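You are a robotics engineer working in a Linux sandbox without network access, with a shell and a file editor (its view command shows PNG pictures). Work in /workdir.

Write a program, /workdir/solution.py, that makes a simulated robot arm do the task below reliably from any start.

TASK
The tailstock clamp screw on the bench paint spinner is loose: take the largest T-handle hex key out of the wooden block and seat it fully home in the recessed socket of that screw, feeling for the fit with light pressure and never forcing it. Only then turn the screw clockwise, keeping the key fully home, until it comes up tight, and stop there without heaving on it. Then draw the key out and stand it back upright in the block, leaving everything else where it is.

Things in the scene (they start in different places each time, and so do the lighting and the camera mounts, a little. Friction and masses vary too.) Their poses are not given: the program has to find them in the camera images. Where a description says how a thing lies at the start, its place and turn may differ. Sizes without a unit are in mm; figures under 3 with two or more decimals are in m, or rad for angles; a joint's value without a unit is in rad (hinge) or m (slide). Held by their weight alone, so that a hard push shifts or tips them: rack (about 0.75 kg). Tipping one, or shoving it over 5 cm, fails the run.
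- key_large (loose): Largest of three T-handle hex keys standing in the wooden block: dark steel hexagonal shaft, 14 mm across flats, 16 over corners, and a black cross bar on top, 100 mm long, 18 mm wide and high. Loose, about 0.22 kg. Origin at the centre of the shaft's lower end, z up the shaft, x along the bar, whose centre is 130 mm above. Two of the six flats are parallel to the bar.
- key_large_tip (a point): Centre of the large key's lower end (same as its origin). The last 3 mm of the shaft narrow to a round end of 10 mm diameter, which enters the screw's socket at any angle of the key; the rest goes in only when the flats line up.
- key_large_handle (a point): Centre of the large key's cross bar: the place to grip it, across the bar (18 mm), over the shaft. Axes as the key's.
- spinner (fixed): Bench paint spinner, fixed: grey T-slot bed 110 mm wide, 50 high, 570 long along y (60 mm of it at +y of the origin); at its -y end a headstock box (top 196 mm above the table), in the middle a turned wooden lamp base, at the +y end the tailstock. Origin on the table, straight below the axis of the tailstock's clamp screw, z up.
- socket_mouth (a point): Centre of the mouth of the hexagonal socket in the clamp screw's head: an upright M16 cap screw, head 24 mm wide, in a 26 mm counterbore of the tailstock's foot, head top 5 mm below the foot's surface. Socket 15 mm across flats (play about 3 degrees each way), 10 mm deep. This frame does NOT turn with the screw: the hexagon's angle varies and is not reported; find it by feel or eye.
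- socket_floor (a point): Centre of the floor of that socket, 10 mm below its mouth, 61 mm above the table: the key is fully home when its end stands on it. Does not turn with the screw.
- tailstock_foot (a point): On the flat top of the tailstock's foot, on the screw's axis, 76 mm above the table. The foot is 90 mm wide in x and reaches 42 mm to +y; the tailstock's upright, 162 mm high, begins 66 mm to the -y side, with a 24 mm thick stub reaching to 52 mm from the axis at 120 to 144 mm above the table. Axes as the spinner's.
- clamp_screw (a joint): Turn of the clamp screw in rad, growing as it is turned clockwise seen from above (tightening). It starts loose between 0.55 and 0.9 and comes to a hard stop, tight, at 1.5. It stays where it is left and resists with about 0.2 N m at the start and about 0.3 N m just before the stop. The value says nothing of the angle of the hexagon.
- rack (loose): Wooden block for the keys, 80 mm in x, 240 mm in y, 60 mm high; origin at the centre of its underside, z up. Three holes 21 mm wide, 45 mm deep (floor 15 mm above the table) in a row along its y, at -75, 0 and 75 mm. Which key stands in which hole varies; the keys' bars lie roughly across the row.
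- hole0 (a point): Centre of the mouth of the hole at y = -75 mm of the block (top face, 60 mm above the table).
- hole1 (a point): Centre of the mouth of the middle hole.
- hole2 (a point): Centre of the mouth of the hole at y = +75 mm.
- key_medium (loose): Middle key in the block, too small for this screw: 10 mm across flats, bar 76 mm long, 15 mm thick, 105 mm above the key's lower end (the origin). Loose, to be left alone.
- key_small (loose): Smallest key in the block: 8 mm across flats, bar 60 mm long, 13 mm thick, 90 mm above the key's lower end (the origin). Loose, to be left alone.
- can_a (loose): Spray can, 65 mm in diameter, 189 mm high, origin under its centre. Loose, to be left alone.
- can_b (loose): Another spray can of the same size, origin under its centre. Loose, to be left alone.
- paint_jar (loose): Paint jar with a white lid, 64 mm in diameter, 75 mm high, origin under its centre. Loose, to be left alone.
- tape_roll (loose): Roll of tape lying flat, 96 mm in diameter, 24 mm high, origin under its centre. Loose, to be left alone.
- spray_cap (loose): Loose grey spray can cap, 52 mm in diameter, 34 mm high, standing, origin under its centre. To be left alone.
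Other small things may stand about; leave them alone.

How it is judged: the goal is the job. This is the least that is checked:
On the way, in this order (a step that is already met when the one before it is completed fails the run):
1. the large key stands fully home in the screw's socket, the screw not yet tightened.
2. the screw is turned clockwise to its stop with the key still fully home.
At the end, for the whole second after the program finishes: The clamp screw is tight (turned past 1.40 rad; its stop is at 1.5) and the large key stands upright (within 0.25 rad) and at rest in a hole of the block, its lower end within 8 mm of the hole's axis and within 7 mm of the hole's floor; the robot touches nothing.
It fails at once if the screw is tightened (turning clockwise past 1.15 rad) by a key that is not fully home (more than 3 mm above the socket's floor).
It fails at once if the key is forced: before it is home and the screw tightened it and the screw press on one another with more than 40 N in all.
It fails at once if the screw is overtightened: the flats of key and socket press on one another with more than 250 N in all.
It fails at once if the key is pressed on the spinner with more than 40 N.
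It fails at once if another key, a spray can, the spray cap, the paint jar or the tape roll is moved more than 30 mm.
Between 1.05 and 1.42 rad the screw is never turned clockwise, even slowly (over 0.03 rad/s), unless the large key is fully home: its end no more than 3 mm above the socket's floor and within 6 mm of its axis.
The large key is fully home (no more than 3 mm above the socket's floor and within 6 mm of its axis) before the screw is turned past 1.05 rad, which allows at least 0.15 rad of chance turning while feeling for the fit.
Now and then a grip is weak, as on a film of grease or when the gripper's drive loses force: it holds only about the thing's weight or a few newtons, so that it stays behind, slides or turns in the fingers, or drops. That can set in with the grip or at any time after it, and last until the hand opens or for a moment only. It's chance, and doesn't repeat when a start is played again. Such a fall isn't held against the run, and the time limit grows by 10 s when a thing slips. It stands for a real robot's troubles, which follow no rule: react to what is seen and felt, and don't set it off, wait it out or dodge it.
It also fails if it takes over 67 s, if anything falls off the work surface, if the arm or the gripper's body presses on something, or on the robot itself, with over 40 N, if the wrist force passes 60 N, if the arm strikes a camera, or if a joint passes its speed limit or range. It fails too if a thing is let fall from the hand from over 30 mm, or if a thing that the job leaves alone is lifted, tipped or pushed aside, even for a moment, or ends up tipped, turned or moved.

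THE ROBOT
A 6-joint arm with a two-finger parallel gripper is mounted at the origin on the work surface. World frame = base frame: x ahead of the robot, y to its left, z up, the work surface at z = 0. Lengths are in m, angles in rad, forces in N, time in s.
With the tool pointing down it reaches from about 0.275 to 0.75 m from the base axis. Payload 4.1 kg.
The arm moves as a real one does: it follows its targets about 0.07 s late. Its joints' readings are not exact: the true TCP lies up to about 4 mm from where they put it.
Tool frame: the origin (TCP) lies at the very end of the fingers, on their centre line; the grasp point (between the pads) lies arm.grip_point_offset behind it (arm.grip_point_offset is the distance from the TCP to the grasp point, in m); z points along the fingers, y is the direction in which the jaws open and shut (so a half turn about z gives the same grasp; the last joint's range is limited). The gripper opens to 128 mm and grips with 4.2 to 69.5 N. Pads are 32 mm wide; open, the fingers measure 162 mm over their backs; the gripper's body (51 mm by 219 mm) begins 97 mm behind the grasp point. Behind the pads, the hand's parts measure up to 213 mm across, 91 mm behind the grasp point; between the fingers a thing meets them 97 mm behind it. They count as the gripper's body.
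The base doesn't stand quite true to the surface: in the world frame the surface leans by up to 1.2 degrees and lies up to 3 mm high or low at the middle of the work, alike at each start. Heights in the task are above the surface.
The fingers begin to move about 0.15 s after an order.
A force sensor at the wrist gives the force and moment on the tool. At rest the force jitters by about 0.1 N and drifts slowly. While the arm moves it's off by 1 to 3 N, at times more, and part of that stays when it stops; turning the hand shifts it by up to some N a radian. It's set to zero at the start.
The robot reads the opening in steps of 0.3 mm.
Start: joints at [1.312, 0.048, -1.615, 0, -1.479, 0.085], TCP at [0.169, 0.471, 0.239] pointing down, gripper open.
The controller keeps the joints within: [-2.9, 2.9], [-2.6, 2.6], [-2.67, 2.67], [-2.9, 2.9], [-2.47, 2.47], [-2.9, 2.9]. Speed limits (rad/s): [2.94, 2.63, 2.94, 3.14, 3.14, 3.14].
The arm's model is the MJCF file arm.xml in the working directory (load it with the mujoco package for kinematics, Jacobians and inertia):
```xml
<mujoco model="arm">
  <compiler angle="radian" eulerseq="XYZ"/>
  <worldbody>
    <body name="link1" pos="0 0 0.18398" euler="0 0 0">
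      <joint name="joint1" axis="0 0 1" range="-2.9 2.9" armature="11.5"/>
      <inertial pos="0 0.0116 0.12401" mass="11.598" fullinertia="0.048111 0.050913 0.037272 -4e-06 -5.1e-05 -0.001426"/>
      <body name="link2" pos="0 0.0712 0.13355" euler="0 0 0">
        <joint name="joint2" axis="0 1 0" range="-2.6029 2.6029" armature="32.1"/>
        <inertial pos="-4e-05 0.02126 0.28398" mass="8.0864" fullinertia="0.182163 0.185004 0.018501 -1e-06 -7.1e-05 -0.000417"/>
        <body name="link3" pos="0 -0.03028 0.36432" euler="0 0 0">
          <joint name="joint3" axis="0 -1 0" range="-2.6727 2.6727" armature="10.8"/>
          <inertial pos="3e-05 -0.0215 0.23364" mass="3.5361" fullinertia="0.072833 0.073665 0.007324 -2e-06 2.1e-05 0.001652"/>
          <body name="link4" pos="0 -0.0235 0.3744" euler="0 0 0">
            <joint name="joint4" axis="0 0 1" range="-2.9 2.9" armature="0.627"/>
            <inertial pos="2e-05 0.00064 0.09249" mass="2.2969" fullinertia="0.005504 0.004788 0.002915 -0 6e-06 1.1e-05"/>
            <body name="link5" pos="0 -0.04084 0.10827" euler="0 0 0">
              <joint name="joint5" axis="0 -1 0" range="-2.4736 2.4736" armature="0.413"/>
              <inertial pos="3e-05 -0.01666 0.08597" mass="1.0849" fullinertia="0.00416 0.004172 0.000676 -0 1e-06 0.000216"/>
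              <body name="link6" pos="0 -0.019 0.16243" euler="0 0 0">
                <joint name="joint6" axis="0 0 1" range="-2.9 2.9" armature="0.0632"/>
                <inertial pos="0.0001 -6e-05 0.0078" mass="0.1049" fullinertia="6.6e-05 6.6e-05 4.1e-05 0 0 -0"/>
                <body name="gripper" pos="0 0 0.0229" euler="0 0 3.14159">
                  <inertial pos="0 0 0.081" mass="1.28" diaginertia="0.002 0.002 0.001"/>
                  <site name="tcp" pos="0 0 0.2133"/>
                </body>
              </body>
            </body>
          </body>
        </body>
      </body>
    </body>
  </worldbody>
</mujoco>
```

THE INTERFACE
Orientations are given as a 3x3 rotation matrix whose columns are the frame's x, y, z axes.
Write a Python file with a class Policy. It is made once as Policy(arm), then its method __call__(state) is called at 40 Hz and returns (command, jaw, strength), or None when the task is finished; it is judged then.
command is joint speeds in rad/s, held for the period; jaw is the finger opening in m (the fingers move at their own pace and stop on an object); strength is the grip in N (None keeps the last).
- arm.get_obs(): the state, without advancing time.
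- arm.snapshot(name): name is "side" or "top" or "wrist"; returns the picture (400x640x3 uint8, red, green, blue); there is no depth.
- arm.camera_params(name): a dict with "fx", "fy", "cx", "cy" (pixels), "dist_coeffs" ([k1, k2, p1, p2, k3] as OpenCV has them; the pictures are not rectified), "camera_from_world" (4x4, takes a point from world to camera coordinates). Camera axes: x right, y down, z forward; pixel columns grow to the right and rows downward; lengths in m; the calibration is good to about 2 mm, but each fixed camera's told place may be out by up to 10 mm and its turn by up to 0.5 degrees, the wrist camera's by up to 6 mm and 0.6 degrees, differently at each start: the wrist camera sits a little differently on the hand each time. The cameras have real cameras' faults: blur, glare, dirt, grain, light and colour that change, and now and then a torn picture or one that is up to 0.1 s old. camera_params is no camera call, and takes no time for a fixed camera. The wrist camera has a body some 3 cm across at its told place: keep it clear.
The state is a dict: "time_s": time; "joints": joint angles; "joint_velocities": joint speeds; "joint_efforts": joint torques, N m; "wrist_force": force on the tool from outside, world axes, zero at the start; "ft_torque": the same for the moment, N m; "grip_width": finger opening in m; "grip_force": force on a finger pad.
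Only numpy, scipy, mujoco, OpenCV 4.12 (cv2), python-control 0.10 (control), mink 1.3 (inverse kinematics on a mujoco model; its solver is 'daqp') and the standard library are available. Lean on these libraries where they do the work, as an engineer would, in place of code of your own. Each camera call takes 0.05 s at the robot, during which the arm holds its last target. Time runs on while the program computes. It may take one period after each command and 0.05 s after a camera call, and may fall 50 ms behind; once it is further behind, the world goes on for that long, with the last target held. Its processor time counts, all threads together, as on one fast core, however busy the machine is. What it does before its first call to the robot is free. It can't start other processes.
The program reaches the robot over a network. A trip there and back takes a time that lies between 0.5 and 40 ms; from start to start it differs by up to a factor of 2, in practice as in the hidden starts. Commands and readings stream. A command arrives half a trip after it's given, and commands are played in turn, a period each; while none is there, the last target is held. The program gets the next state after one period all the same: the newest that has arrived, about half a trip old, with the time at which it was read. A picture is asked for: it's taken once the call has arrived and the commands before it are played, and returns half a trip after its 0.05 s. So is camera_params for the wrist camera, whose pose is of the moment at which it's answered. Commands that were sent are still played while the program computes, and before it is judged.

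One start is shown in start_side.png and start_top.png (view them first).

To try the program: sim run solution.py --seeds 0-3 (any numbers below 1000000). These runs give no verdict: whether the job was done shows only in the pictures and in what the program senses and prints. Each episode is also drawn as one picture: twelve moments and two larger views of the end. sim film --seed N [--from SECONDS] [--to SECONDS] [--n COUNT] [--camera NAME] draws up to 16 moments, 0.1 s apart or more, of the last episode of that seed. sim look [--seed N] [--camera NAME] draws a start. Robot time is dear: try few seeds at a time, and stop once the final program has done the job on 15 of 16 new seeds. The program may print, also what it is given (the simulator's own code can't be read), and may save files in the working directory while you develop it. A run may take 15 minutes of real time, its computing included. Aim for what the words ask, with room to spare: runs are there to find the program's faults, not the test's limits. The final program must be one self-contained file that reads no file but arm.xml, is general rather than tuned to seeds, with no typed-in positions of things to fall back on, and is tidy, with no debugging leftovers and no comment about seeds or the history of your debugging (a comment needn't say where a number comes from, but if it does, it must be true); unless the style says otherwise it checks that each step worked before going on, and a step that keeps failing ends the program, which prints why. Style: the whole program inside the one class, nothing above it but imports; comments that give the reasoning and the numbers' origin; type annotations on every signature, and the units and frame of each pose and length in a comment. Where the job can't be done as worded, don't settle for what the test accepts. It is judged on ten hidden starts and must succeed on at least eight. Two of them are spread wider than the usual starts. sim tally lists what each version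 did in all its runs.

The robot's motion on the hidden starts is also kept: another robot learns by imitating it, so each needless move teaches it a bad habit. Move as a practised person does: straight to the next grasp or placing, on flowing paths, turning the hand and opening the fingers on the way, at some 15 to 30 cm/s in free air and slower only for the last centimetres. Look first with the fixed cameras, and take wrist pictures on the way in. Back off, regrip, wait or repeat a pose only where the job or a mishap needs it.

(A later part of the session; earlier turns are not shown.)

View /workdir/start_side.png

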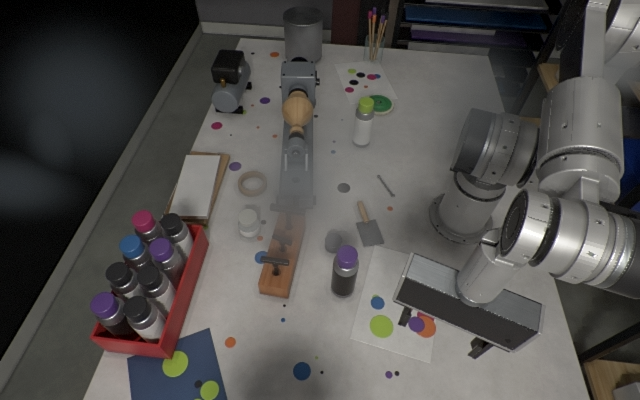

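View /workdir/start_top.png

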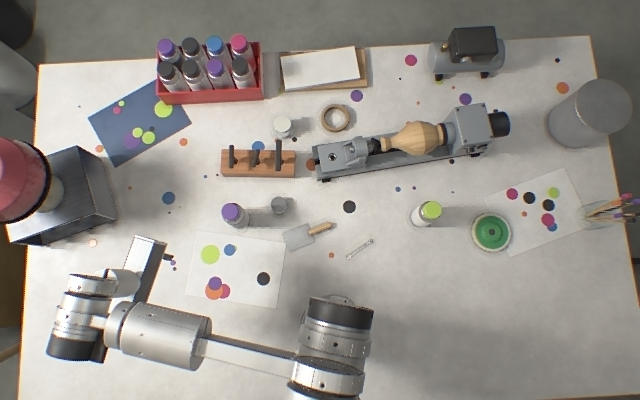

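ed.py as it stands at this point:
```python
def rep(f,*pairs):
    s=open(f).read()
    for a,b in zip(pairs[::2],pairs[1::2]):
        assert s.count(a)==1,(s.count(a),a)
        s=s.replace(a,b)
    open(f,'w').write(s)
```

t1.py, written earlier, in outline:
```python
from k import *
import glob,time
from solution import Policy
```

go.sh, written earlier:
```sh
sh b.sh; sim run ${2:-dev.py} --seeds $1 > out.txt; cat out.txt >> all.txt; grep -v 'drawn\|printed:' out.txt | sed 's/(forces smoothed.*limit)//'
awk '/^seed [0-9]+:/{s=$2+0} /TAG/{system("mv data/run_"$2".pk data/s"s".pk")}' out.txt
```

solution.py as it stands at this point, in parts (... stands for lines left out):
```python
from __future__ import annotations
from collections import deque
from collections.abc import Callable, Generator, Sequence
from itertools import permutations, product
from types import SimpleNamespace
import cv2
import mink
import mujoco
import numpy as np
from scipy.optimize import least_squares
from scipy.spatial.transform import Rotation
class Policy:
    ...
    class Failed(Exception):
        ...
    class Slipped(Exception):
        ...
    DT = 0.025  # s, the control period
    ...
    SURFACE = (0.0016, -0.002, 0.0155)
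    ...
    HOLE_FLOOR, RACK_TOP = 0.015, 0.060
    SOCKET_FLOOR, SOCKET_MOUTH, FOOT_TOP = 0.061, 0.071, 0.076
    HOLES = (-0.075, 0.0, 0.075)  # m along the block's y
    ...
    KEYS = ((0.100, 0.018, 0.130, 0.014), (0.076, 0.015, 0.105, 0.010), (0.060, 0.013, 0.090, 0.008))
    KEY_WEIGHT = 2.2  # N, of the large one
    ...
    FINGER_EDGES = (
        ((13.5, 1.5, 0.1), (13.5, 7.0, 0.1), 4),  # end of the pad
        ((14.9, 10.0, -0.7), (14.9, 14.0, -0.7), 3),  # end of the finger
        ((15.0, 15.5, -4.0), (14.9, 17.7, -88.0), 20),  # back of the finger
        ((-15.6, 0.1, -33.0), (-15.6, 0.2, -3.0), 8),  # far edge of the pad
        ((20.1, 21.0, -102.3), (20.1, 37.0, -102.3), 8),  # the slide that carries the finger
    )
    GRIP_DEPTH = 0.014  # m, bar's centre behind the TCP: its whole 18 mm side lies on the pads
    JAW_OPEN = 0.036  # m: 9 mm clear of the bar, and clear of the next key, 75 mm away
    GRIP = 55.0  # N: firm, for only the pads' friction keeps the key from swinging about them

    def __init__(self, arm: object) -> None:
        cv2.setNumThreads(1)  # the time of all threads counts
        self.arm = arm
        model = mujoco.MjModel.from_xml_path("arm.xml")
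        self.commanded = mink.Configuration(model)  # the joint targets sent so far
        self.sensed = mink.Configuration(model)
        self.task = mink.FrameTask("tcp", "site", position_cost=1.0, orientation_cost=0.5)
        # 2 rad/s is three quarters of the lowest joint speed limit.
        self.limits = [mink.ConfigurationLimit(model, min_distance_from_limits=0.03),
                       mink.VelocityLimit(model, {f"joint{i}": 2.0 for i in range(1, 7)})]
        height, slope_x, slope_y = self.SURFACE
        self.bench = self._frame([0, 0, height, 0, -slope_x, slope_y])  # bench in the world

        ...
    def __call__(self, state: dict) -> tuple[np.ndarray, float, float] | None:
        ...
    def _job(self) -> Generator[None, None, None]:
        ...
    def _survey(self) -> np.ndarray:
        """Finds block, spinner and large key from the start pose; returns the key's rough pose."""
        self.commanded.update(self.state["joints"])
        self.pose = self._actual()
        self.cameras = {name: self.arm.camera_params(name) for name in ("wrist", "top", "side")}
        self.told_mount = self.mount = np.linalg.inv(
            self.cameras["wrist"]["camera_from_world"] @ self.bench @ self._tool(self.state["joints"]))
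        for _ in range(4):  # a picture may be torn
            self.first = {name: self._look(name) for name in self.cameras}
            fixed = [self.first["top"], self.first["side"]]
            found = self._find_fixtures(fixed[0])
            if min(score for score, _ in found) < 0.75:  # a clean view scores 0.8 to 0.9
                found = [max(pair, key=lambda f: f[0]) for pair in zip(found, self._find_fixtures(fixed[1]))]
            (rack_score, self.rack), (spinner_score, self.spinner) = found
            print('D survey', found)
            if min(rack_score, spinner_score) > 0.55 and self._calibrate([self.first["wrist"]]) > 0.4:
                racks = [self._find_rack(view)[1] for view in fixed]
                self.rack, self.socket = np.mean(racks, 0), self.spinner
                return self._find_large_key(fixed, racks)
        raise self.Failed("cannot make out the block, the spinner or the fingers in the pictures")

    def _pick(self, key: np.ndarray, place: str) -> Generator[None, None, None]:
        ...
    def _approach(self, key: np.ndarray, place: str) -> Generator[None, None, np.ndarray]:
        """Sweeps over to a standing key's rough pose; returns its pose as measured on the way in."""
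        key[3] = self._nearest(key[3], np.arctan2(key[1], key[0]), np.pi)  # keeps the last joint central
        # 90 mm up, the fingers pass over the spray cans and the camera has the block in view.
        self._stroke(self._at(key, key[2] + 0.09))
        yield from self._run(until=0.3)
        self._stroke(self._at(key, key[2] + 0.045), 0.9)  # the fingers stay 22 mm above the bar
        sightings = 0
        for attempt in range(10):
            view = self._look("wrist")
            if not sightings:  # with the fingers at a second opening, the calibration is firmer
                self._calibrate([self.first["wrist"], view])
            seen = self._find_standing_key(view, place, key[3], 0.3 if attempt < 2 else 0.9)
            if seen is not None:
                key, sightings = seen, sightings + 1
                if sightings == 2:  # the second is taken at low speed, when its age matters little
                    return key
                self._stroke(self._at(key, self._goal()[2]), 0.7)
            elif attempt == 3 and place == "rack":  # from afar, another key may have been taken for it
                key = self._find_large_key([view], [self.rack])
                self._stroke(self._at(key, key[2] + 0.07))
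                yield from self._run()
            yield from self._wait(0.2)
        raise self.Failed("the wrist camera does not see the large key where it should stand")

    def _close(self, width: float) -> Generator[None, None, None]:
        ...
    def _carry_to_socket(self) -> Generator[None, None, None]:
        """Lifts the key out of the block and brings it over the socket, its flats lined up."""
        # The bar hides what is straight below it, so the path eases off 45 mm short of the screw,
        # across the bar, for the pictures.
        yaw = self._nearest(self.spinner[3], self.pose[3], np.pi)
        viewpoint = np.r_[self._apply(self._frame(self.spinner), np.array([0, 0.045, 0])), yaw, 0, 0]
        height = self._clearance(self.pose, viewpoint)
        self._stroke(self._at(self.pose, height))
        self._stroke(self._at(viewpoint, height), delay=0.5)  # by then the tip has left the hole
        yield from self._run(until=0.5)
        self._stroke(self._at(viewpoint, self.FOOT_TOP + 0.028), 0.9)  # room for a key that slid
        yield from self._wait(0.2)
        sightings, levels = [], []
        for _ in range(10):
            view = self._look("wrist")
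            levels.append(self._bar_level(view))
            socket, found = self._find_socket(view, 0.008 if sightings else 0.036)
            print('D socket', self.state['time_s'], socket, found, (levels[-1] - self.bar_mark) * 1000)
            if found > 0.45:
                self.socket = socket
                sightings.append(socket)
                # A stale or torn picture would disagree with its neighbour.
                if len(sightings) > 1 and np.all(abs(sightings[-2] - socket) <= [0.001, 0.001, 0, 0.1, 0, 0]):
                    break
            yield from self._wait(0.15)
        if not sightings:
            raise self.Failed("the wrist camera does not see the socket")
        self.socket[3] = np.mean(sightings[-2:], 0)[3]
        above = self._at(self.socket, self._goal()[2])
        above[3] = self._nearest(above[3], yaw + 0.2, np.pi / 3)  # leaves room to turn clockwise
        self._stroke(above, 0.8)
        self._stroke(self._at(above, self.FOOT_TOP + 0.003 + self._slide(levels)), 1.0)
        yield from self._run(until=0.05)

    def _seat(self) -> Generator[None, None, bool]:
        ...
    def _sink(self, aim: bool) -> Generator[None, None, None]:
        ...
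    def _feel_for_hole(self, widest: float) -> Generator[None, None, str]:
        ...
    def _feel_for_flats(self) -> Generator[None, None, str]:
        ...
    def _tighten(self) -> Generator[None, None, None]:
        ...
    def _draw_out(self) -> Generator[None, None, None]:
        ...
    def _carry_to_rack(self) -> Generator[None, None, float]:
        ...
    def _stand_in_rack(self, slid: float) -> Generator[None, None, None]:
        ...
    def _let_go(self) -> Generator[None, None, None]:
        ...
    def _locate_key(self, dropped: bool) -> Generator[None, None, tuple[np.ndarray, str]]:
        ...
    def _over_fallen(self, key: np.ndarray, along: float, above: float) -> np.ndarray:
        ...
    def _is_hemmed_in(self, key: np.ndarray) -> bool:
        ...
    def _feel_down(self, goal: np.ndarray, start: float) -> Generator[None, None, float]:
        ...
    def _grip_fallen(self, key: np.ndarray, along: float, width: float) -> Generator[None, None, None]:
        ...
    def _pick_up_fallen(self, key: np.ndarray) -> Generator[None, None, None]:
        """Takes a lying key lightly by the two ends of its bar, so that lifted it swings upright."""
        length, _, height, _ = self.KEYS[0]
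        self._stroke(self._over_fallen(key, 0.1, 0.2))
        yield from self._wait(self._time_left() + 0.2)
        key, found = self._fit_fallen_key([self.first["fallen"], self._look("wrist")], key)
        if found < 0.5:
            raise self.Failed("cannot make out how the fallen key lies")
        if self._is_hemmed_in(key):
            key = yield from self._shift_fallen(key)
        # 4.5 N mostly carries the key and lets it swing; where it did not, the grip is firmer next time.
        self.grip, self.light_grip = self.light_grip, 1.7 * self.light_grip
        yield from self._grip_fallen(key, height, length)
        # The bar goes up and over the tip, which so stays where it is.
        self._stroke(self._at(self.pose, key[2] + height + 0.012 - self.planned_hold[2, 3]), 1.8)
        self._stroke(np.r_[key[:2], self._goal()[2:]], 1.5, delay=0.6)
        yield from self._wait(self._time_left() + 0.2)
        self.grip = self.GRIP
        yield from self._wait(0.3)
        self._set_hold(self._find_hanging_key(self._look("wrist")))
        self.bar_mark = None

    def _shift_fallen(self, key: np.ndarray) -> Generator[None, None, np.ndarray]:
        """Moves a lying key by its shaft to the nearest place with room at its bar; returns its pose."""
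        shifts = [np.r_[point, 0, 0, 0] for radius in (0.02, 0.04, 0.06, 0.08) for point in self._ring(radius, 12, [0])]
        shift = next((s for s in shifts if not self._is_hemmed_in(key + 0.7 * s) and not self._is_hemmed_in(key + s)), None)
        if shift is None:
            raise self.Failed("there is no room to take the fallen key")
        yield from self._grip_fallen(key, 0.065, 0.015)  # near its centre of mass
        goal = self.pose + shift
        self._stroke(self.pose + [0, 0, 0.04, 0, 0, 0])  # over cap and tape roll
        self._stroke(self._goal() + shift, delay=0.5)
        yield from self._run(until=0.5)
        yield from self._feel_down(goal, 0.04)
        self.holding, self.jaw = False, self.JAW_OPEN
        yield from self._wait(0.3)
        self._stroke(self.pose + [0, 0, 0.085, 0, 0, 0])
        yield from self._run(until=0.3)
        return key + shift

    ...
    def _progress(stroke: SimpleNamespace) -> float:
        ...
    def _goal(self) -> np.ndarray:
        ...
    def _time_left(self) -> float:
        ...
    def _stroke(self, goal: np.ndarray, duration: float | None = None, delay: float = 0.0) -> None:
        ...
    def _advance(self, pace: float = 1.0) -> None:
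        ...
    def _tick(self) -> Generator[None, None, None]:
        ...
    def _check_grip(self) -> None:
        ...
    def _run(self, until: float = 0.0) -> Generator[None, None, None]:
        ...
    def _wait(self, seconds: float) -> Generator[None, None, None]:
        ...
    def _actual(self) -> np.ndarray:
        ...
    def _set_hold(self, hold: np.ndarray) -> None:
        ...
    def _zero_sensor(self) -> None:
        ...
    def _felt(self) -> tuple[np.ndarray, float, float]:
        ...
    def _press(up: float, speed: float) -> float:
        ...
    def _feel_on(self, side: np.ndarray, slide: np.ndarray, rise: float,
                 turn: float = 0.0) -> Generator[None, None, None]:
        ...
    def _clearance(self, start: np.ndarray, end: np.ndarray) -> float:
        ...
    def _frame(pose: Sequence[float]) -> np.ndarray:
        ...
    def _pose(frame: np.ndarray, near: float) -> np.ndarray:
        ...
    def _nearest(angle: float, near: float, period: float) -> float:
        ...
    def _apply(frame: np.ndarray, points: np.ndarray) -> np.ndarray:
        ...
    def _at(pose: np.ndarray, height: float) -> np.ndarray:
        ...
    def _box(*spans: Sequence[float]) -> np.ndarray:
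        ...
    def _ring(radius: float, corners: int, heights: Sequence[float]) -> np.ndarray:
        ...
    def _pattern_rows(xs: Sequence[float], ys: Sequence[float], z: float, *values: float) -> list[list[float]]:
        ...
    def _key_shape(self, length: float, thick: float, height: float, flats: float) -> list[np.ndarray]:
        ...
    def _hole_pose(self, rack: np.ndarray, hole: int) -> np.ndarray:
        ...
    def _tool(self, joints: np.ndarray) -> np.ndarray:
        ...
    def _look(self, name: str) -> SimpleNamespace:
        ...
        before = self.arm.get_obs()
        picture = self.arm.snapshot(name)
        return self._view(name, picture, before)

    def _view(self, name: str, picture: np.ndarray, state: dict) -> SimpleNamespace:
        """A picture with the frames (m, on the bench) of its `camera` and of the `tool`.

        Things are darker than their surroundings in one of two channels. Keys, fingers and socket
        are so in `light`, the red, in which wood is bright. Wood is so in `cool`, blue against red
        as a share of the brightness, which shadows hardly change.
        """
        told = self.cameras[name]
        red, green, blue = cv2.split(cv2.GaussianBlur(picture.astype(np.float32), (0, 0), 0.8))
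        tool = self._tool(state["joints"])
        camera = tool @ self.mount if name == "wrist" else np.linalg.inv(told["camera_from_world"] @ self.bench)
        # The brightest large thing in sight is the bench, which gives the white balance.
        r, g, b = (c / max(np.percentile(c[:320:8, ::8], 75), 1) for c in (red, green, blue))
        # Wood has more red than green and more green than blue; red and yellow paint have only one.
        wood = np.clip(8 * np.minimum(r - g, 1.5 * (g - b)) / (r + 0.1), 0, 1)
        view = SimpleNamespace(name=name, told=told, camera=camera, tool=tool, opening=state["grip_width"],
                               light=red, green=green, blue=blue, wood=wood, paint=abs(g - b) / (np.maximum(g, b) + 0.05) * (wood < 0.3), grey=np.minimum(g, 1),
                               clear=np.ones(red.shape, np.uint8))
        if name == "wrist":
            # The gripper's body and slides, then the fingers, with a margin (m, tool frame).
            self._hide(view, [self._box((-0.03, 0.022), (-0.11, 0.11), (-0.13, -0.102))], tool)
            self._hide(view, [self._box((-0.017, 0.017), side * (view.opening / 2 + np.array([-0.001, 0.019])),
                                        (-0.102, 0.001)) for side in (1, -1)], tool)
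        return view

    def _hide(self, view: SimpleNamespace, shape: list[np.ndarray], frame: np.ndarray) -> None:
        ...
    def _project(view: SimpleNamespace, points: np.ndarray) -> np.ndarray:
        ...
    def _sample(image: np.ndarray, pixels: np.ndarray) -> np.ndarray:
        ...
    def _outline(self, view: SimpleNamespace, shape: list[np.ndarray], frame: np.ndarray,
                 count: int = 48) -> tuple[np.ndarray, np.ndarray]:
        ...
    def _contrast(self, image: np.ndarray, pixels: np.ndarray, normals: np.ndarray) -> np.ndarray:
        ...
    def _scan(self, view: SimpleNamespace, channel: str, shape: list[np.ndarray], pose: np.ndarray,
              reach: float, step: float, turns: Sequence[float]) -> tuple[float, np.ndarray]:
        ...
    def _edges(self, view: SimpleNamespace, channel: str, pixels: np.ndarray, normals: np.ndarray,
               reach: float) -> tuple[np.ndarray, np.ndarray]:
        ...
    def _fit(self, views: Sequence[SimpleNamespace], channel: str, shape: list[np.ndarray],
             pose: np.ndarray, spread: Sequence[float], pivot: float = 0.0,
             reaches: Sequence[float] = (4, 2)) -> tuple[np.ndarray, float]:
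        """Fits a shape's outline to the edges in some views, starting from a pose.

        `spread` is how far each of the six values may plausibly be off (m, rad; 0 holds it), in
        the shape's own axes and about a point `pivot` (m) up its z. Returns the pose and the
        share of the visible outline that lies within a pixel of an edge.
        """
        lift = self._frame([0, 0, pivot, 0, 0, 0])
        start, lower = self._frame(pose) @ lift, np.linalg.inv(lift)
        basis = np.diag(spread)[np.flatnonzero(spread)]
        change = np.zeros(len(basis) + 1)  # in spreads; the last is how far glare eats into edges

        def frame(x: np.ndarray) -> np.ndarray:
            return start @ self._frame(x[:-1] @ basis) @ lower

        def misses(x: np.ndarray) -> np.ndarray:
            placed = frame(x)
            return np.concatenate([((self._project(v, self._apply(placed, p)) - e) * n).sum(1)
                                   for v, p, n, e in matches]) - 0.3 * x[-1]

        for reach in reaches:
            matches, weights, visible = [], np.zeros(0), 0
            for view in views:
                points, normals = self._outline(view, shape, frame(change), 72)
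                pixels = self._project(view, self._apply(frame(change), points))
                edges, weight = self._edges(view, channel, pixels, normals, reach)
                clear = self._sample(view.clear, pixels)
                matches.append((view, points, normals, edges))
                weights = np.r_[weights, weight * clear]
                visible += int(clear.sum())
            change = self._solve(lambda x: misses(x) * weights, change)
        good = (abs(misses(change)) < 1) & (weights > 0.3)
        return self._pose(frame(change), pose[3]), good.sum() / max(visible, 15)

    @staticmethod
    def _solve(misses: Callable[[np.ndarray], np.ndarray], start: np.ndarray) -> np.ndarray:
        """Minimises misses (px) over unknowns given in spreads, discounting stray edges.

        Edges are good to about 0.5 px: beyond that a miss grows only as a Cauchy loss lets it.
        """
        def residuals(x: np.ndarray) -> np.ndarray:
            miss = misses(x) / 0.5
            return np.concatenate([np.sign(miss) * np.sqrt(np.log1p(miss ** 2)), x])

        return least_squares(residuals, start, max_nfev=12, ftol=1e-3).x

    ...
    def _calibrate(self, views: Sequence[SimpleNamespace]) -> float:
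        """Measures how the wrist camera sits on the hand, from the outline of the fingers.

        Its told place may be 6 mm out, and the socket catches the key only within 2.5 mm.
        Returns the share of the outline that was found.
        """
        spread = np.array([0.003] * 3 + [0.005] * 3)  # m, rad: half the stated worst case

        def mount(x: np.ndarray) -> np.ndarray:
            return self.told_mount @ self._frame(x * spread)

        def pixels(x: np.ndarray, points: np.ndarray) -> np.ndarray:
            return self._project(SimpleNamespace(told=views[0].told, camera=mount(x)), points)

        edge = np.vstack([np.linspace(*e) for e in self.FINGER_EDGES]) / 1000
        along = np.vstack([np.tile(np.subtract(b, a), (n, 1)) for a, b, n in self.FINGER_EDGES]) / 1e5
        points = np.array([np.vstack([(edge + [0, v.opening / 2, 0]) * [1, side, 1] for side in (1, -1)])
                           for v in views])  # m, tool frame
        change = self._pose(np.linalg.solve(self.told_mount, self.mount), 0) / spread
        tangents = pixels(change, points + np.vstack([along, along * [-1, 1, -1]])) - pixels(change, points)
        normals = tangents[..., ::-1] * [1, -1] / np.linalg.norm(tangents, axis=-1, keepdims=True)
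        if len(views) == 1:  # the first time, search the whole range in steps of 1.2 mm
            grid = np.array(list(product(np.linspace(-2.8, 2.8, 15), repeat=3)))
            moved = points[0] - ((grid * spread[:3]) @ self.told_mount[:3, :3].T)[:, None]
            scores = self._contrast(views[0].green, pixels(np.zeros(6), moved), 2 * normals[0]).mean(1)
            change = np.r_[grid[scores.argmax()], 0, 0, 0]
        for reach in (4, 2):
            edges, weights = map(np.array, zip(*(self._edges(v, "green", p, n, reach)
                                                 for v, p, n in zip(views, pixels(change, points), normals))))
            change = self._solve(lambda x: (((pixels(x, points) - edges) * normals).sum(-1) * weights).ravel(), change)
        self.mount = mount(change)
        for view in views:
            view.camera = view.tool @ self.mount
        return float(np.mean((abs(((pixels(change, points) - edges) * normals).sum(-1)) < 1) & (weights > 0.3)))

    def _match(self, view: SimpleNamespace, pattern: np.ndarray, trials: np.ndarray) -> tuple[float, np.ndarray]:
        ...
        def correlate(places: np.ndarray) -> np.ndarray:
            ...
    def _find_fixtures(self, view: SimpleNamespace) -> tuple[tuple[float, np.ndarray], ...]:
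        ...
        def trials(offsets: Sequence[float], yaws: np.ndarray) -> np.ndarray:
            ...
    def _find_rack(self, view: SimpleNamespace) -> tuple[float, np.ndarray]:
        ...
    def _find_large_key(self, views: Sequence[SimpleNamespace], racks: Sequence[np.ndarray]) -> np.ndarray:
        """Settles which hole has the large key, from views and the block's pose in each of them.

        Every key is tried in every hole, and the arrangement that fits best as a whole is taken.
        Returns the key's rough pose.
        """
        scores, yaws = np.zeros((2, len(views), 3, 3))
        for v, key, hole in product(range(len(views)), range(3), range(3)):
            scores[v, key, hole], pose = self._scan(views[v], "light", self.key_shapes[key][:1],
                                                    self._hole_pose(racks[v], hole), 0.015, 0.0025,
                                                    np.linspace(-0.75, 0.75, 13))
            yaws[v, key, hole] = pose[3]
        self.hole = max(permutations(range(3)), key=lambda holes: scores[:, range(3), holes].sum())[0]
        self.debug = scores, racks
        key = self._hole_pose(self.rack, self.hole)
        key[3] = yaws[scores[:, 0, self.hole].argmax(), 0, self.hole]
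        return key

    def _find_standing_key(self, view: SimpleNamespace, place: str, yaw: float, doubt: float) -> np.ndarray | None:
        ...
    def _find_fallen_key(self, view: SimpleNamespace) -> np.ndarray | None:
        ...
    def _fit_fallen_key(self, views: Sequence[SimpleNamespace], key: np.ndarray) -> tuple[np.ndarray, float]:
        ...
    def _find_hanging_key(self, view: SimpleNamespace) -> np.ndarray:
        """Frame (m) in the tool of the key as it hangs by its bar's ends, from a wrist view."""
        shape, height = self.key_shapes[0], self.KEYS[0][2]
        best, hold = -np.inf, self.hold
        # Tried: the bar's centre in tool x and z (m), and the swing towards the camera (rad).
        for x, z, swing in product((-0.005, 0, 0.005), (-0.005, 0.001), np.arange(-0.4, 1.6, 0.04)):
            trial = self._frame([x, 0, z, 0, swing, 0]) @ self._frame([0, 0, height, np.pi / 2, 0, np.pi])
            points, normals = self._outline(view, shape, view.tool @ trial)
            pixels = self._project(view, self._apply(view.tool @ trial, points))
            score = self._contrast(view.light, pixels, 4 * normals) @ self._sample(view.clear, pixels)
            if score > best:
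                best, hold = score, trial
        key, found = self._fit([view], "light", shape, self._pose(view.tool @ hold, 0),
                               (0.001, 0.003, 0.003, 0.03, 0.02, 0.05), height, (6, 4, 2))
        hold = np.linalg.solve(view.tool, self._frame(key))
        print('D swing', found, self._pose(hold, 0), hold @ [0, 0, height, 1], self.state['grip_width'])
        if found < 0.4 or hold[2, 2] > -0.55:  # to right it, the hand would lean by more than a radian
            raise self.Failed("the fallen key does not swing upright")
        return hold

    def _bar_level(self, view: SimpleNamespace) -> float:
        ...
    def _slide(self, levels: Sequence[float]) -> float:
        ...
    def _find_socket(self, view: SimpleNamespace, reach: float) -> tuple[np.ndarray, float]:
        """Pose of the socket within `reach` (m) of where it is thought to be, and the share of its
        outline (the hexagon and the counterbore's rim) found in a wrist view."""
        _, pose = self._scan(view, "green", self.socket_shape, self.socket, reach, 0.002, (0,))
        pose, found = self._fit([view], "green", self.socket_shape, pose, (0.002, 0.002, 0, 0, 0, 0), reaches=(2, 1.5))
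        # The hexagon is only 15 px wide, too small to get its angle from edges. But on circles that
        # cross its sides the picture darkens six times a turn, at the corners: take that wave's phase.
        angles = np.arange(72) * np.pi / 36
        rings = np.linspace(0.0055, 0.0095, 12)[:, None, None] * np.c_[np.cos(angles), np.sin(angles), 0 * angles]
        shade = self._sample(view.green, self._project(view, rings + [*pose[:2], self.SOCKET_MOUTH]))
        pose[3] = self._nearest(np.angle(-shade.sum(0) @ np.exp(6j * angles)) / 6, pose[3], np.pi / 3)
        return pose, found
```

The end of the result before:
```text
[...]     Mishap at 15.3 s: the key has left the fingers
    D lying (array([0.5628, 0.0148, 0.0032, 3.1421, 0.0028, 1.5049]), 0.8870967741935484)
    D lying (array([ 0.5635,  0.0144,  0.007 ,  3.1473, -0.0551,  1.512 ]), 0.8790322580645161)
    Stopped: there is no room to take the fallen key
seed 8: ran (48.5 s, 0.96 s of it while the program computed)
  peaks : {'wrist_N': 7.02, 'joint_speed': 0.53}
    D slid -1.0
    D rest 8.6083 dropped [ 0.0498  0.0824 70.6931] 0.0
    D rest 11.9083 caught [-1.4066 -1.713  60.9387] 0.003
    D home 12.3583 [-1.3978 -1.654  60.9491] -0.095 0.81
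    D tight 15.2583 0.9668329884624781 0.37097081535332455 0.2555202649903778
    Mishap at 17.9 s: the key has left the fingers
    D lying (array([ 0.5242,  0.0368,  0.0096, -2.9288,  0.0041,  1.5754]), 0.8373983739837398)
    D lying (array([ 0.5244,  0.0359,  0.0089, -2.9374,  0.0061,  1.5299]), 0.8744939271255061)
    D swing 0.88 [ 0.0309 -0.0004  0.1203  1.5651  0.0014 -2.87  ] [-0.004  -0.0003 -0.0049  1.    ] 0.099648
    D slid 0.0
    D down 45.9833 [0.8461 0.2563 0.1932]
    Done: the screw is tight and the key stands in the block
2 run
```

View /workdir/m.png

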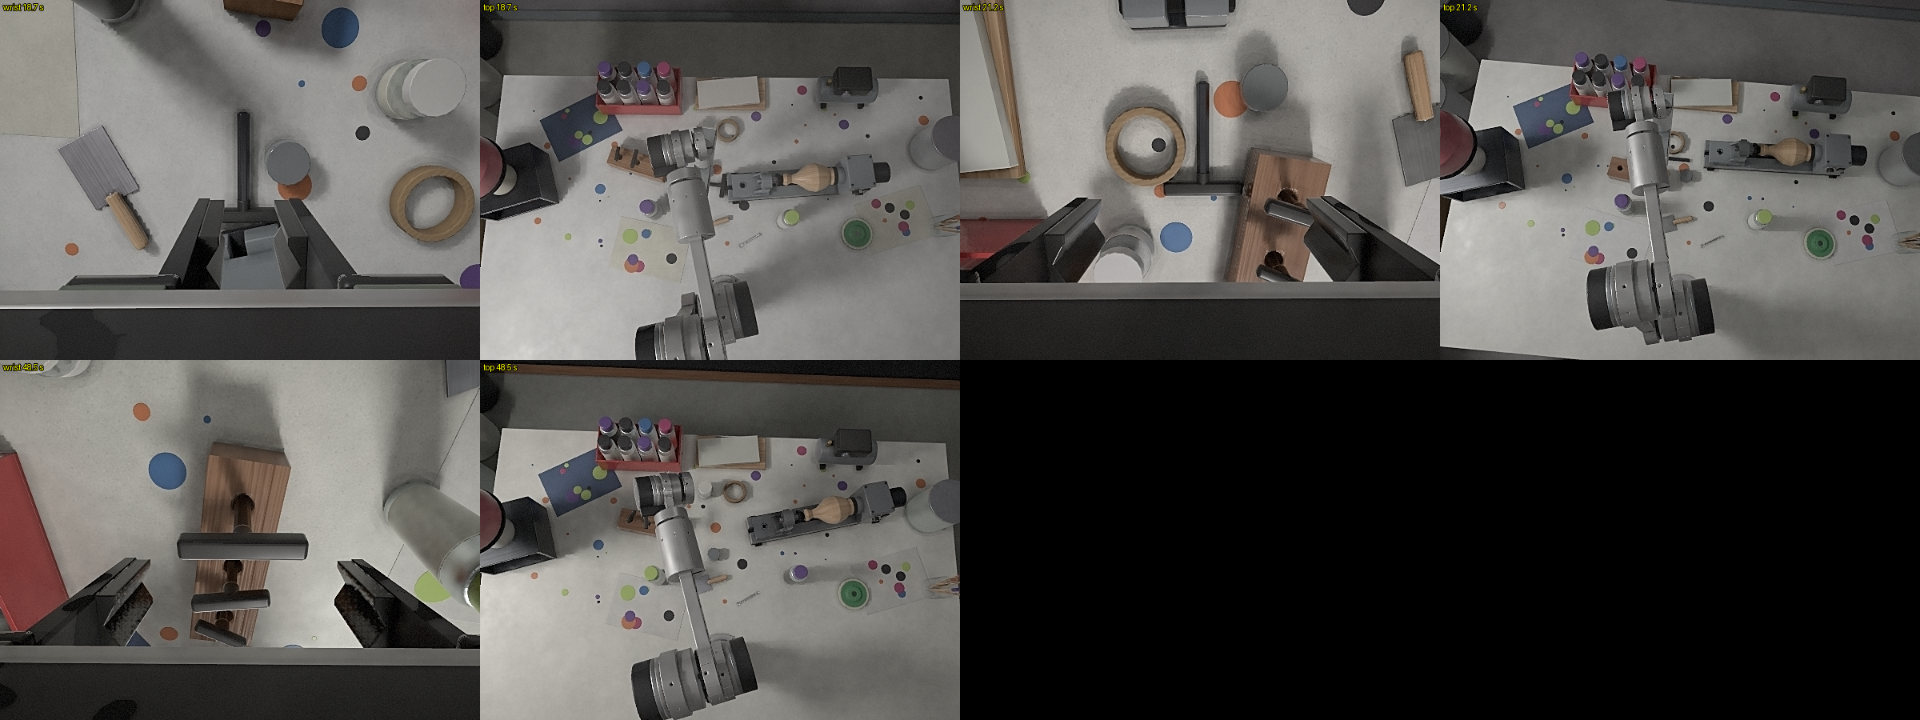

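```bash
cd /workdir; python - <<'E'
from ed import rep
rep('p_job.py',"self._nearest(key[3], np.arctan2(key[1], key[0]), np.pi)  # keeps the last joint central","self._nearest(key[3], 0, np.pi)  # the way round that keeps the last joint central",
"eases off 45 mm short","eases off 52 mm short","self._nearest(self.spinner[3], self.pose[3], np.pi)","self._nearest(self.spinner[3], 0, np.pi)","np.array([0, 0.045, 0])","np.array([0, 0.052, 0])",
"""                    break
            yield from self._wait(0.15)""","""                    break
            elif not sightings and len(levels) < 5:  # behind the bar, or behind dirt on the lens
                self._stroke(self._goal() + np.r_[0.2 * (viewpoint - self.spinner)[:2], 0, 0, 0, 0], 0.5)
            yield from self._wait(0.15)""",
"yaw + 0.2, np.pi / 3)  # leaves room to turn clockwise","yaw, np.pi / 3)  # the bar points at a corner of the shaft",
"                found = [max(pair, key=lambda f: f[0]) for pair in zip(found, self._find_fixtures(fixed[1]))]","                found = [a if a[0] > b[0] else b for a, b in zip(found, self._find_fixtures(fixed[1]))]",
"""        key, found = self._fit_fallen_key([self.first["fallen"], self._look("wrist")], key)""","""        view = self._look("wrist")
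        key, found = self._fit_fallen_key([self.first["fallen"], view], key)""","self._shift_fallen(key)","self._shift_fallen(key, view)","def _shift_fallen(self, key: np.ndarray)","def _shift_fallen(self, key: np.ndarray, view: SimpleNamespace)",
"        yield from self._grip_fallen(key, 0.065, 0.015)  # near its centre of mass\n","""        # Take it where the fingers' footprints (m, key frame) look most like bare, light bench.
        places = np.linspace(0.03, 0.1, 8)
        prints = np.array([self._box((-0.034, -0.022, 0.022, 0.034), (0,), z + np.linspace(-0.02, 0.02, 5))
                           for z in places])
        bare = self._sample(view.grey, self._project(view, self._apply(self._frame(key), prints))).mean(1)
        yield from self._grip_fallen(key, places[bare.argmax()], 0.015)
""")
rep('p_img.py',"""        shade = self._sample(view.green, self._project(view, rings + [*pose[:2], self.SOCKET_MOUTH]))
""","""        pixels = self._project(view, rings + [*pose[:2], self.SOCKET_MOUTH])
        if not self._sample(view.clear, pixels).all():
            return pose, 0.0
        shade = self._sample(view.green, pixels)
""","        self.debug = scores, racks\n","",
"self._solve(lambda x: misses(x) * weights, change)","self._solve(misses, weights, change)",
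"np.ndarray], start: np.ndarray)","np.ndarray], weights: np.ndarray, start: np.ndarray)","Minimises misses (px)","Minimises weighted misses (px)","miss = misses(x) / 0.5","miss = (misses(x) * weights).ravel() / 0.5",
"        for reach in (4, 2):\n            edges,","""
        def misses(x: np.ndarray) -> np.ndarray:
            return ((pixels(x, points) - edges) * normals).sum(-1)

        for reach in (4, 2):
            edges,""","self._solve(lambda x: (((pixels(x, points) - edges) * normals).sum(-1) * weights).ravel(), change)","self._solve(misses, weights, change)","abs(((pixels(change, points) - edges) * normals).sum(-1)) < 1","abs(misses(change)) < 1",
"""        Things are darker than their surroundings in one of two channels. Keys, fingers and socket
        are so in `light`, the red, in which wood is bright. Wood is so in `cool`, blue against red
        as a share of the brightness, which shadows hardly change.
""","""        Each thing is sought in the channel in which it is darkest against its surroundings: keys
        in `red`, where wood is bright, the block in `blue`, fingers and socket in `green`. `wood`,
        `paint` and `grey` run from 0 to 1, and `clear` marks the pixels that the hand does not hide.
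""","light=red","red=red")
s=open('p_img.py').read().replace('"light"','"red"').replace('view.light','view.red');open('p_img.py','w').write(s)
rep('p_head.py',"orientation_cost=0.5)","orientation_cost=0.5, lm_damping=2.0)")
E
cat > p_weak.py <<'E'
_B2=Policy
class Policy(_B2):
    n=0;on=False
    def __call__(s,st):
        if s.on and s.n==2 and st['grip_width']>.0175: st=dict(st,grip_width=.018,grip_force=55.)
        r=super().__call__(st)
        if r is None: return r
        if r[1]>0: s.on=False
        if s.n==0 and s.turned>.25: s.n=1;s.on=True
        if s.n==1 and s.tight: s.n=2;s.on=True
        if s.on and s.n==1: return r[0],r[1],4.2
        if s.on and s.n==2 and s._actual()[2]<.085: return r[0],.021,r[2]
        return r
E
cat > b.sh <<'E'
cat p_head.py p_job.py p_mot.py p_geo.py p_img.py > full.py; cat full.py p_dev.py > dev.py
grep -v "print('D " full.py > solution.py
(cat dev.py p_drop.py; echo "WHEN='_carry_to_socket';LEAD=.11") > drop1.py
cat dev.py p_weak.py > weak.py
E
sh go.sh 9 weak.py; cat > t8.py <<'E'
from t1 import *
for r in (.3,.75,.8):
    S=Policy(None);q=np.array([1.312,.048,-1.615,0,-1.479,.085]);S.commanded.update(q);S.state=dict(joints=q);S.pose=S._actual()
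    def job():
        for z in(.105,.015,.148):
            S._stroke(np.array([r*.85,r*.527,z,0,0,0]));yield from S._wait(S._time_left()+.2);print(r,z,(S._actual()-S.pose)*1e3)
    S.job=job();V=[]
    while (o:=S(dict(joints=S.commanded.q.copy(),wrist_force=np.zeros(3),ft_torque=np.zeros(3)))): V.append(o[0])
    print(abs(np.array(V)).max(0),abs(np.diff(V,axis=0)).max())
E
python t8.py
```

```text
seed 9: ran (49.13 s, 0.27 s of it while the program computed)
  peaks : {'wrist_N': 21.53, 'joint_speed': 0.37}
    D survey ((0.8632580560401624, array([ 0.578 ,  0.3115,  0.    , -0.32  ,  0.    ,  0.    ])), (0.8302271328489986, array([ 0.4793, -0.1054,  0.    ,  0.2084,  0.    ,  0.    ])))
    D key 2.4833 rack 0.7384538217459706 0.9444444444444444 [ 0.5468  0.2427  0.0167 -0.4099  0.      0.    ] [ 6.5898 21.5456  1.7034]
    D key 2.7333 rack 0.7340716878505446 0.9444444444444444 [ 0.5462  0.2431  0.0152 -0.4097  0.      0.    ] [ 5.2145 19.9444  0.2433]
    D hold 3.9167 [-0.0011  0.0005  0.1168 -0.0011 -0.0009  3.14  ] -0.005378674116826079
    D socket 5.9417 [ 0.4687 -0.1057  0.      0.1879  0.      0.    ] 0.9259259259259259 -0.0005508152937103508
    D socket 6.1417 [ 0.4688 -0.1054  0.      0.1879  0.      0.    ] 0.0 -1.3610307133842858
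    D socket 6.35 [ 0.469  -0.1057  0.      0.2268  0.      0.    ] 0.9140625 -1.0701045156174955
    D slid -1.1
    D rest 8.475 dropped [ 0.0707 -0.5247 70.7719] 0.0
    The key did not go home; putting it back
    D slid 2.5
    D down 19.4083 [ 2.1342  5.6269 -4.5805]
    D key 20.4833 rack 0.7218732603019629 0.9074074074074074 [ 0.5431  0.2281  0.0152 -0.1371  0.      0.    ] [  2.5918 -13.573    0.2162]
    D hold 21.6833 [-0.0002  0.0009  0.1162  0.0012 -0.0005  3.1413] 0.000535409193536506
    D socket 23.8333 [ 0.4689 -0.1049  0.      0.1944  0.      0.    ] 0.9051094890510949 -0.660638017230929
    D socket 24.0417 [ 0.4688 -0.1057  0.      0.1792  0.      0.    ] 0.924812030075188 -1.9456539631765706
    D slid -1.3
    D rest 27.9917 dropped [ 0.439   0.427  60.4154] -0.0
    D home 28.5167 [ 0.501   0.665  60.4969] -0.112 0.07
    Mishap at 29.1 s: the grip has gone slack
    D key 30.2167 socket 0 0.9272727272727272 [ 0.4682 -0.1049  0.0612 -0.1265  0.      0.    ] [-0.5883  0.8056  0.1581]
    D hold 31.425 [-0.0006 -0.0001  0.1163 -0.     -0.0007 -3.1414] -0.0008918816453712276
    D rest 31.775 dropped [ 0.2161  0.5673 60.7205] -0.313
    D home 32.1 [-0.2177  0.5383 60.262 ] -0.383 -0.2
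    Mishap at 32.1 s: the grip has gone slack
    D key 33.175 socket 0 0.8928571428571429 [ 0.4675 -0.1053  0.0615 -0.1295  0.      0.    ] [-1.3101  0.3693  0.4531]
    D hold 34.3833 [-0.0006 -0.0001  0.1163  0.     -0.0007 -3.1415] 0.002484331804858982
    D rest 34.7583 dropped [-0.8991  0.2061 60.8941] -0.316
    D home 35.0583 [-1.3344  0.3086 60.9096] -0.378 -0.19
    D tight 37.5583 1.008409990811702 0.4553652596340685 0.3123631036141181
    Mishap at 39.1 s: the key has left the fingers
    D key 40.0583 socket 0 1.0 [ 0.4688 -0.1052  0.0622 -0.8123  0.      0.    ] [0.0001 0.5132 1.164 ]
    D hold 41.2583 [-0.0007  0.0005  0.1165  0.0002 -0.001   3.1411] -0.0022597912106093274
    D slid -2.0
    D down 46.6167 [0.816  0.3386 0.1199]
    D key 47.6917 rack 0.7497038848892603 0.7192982456140351 [ 0.5424  0.2415  0.0153 -0.4772  0.      0.    ] [ 5.0011 10.6599  0.2748]
    Done: the screw is tight and the key stands in the block
    TAG 155265
1 run
0.3 0.105 [ 0. -0. -0.  0. -0. -0.]
0.3 0.015 [ 0. -0. -0. -0. -0. -0.]
0.3 0.148 [ 0. -0.  0.  0. -0. -0.]
[0.6693 0.6242 0.5482 0.0149 0.4584 0.6428] 0.034417250865898086
0.75 0.105 [ 0.  0.  0.  0. -0.  0.]
0.75 0.015 [-0. -0. -0. -0.  0. -0.]
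0.75 0.148 [ 0.  0. -0.  0. -0.  0.]
[0.5601 0.6176 0.8321 0.0127 0.4763 0.4263] 0.04949430394764062
0.8 0.105 [-2.545  -1.5737 -1.3784 -0.0059 -4.5898  2.8226]
0.8 0.015 [-0. -0. -0. -0.  0. -0.]
0.8 0.148 [ -9.187   -5.6473  -5.7689  -0.098  -17.8764  10.8879]
[0.535  1.3712 2.     0.012  1.076  0.4162] 4.0000000000000036
```

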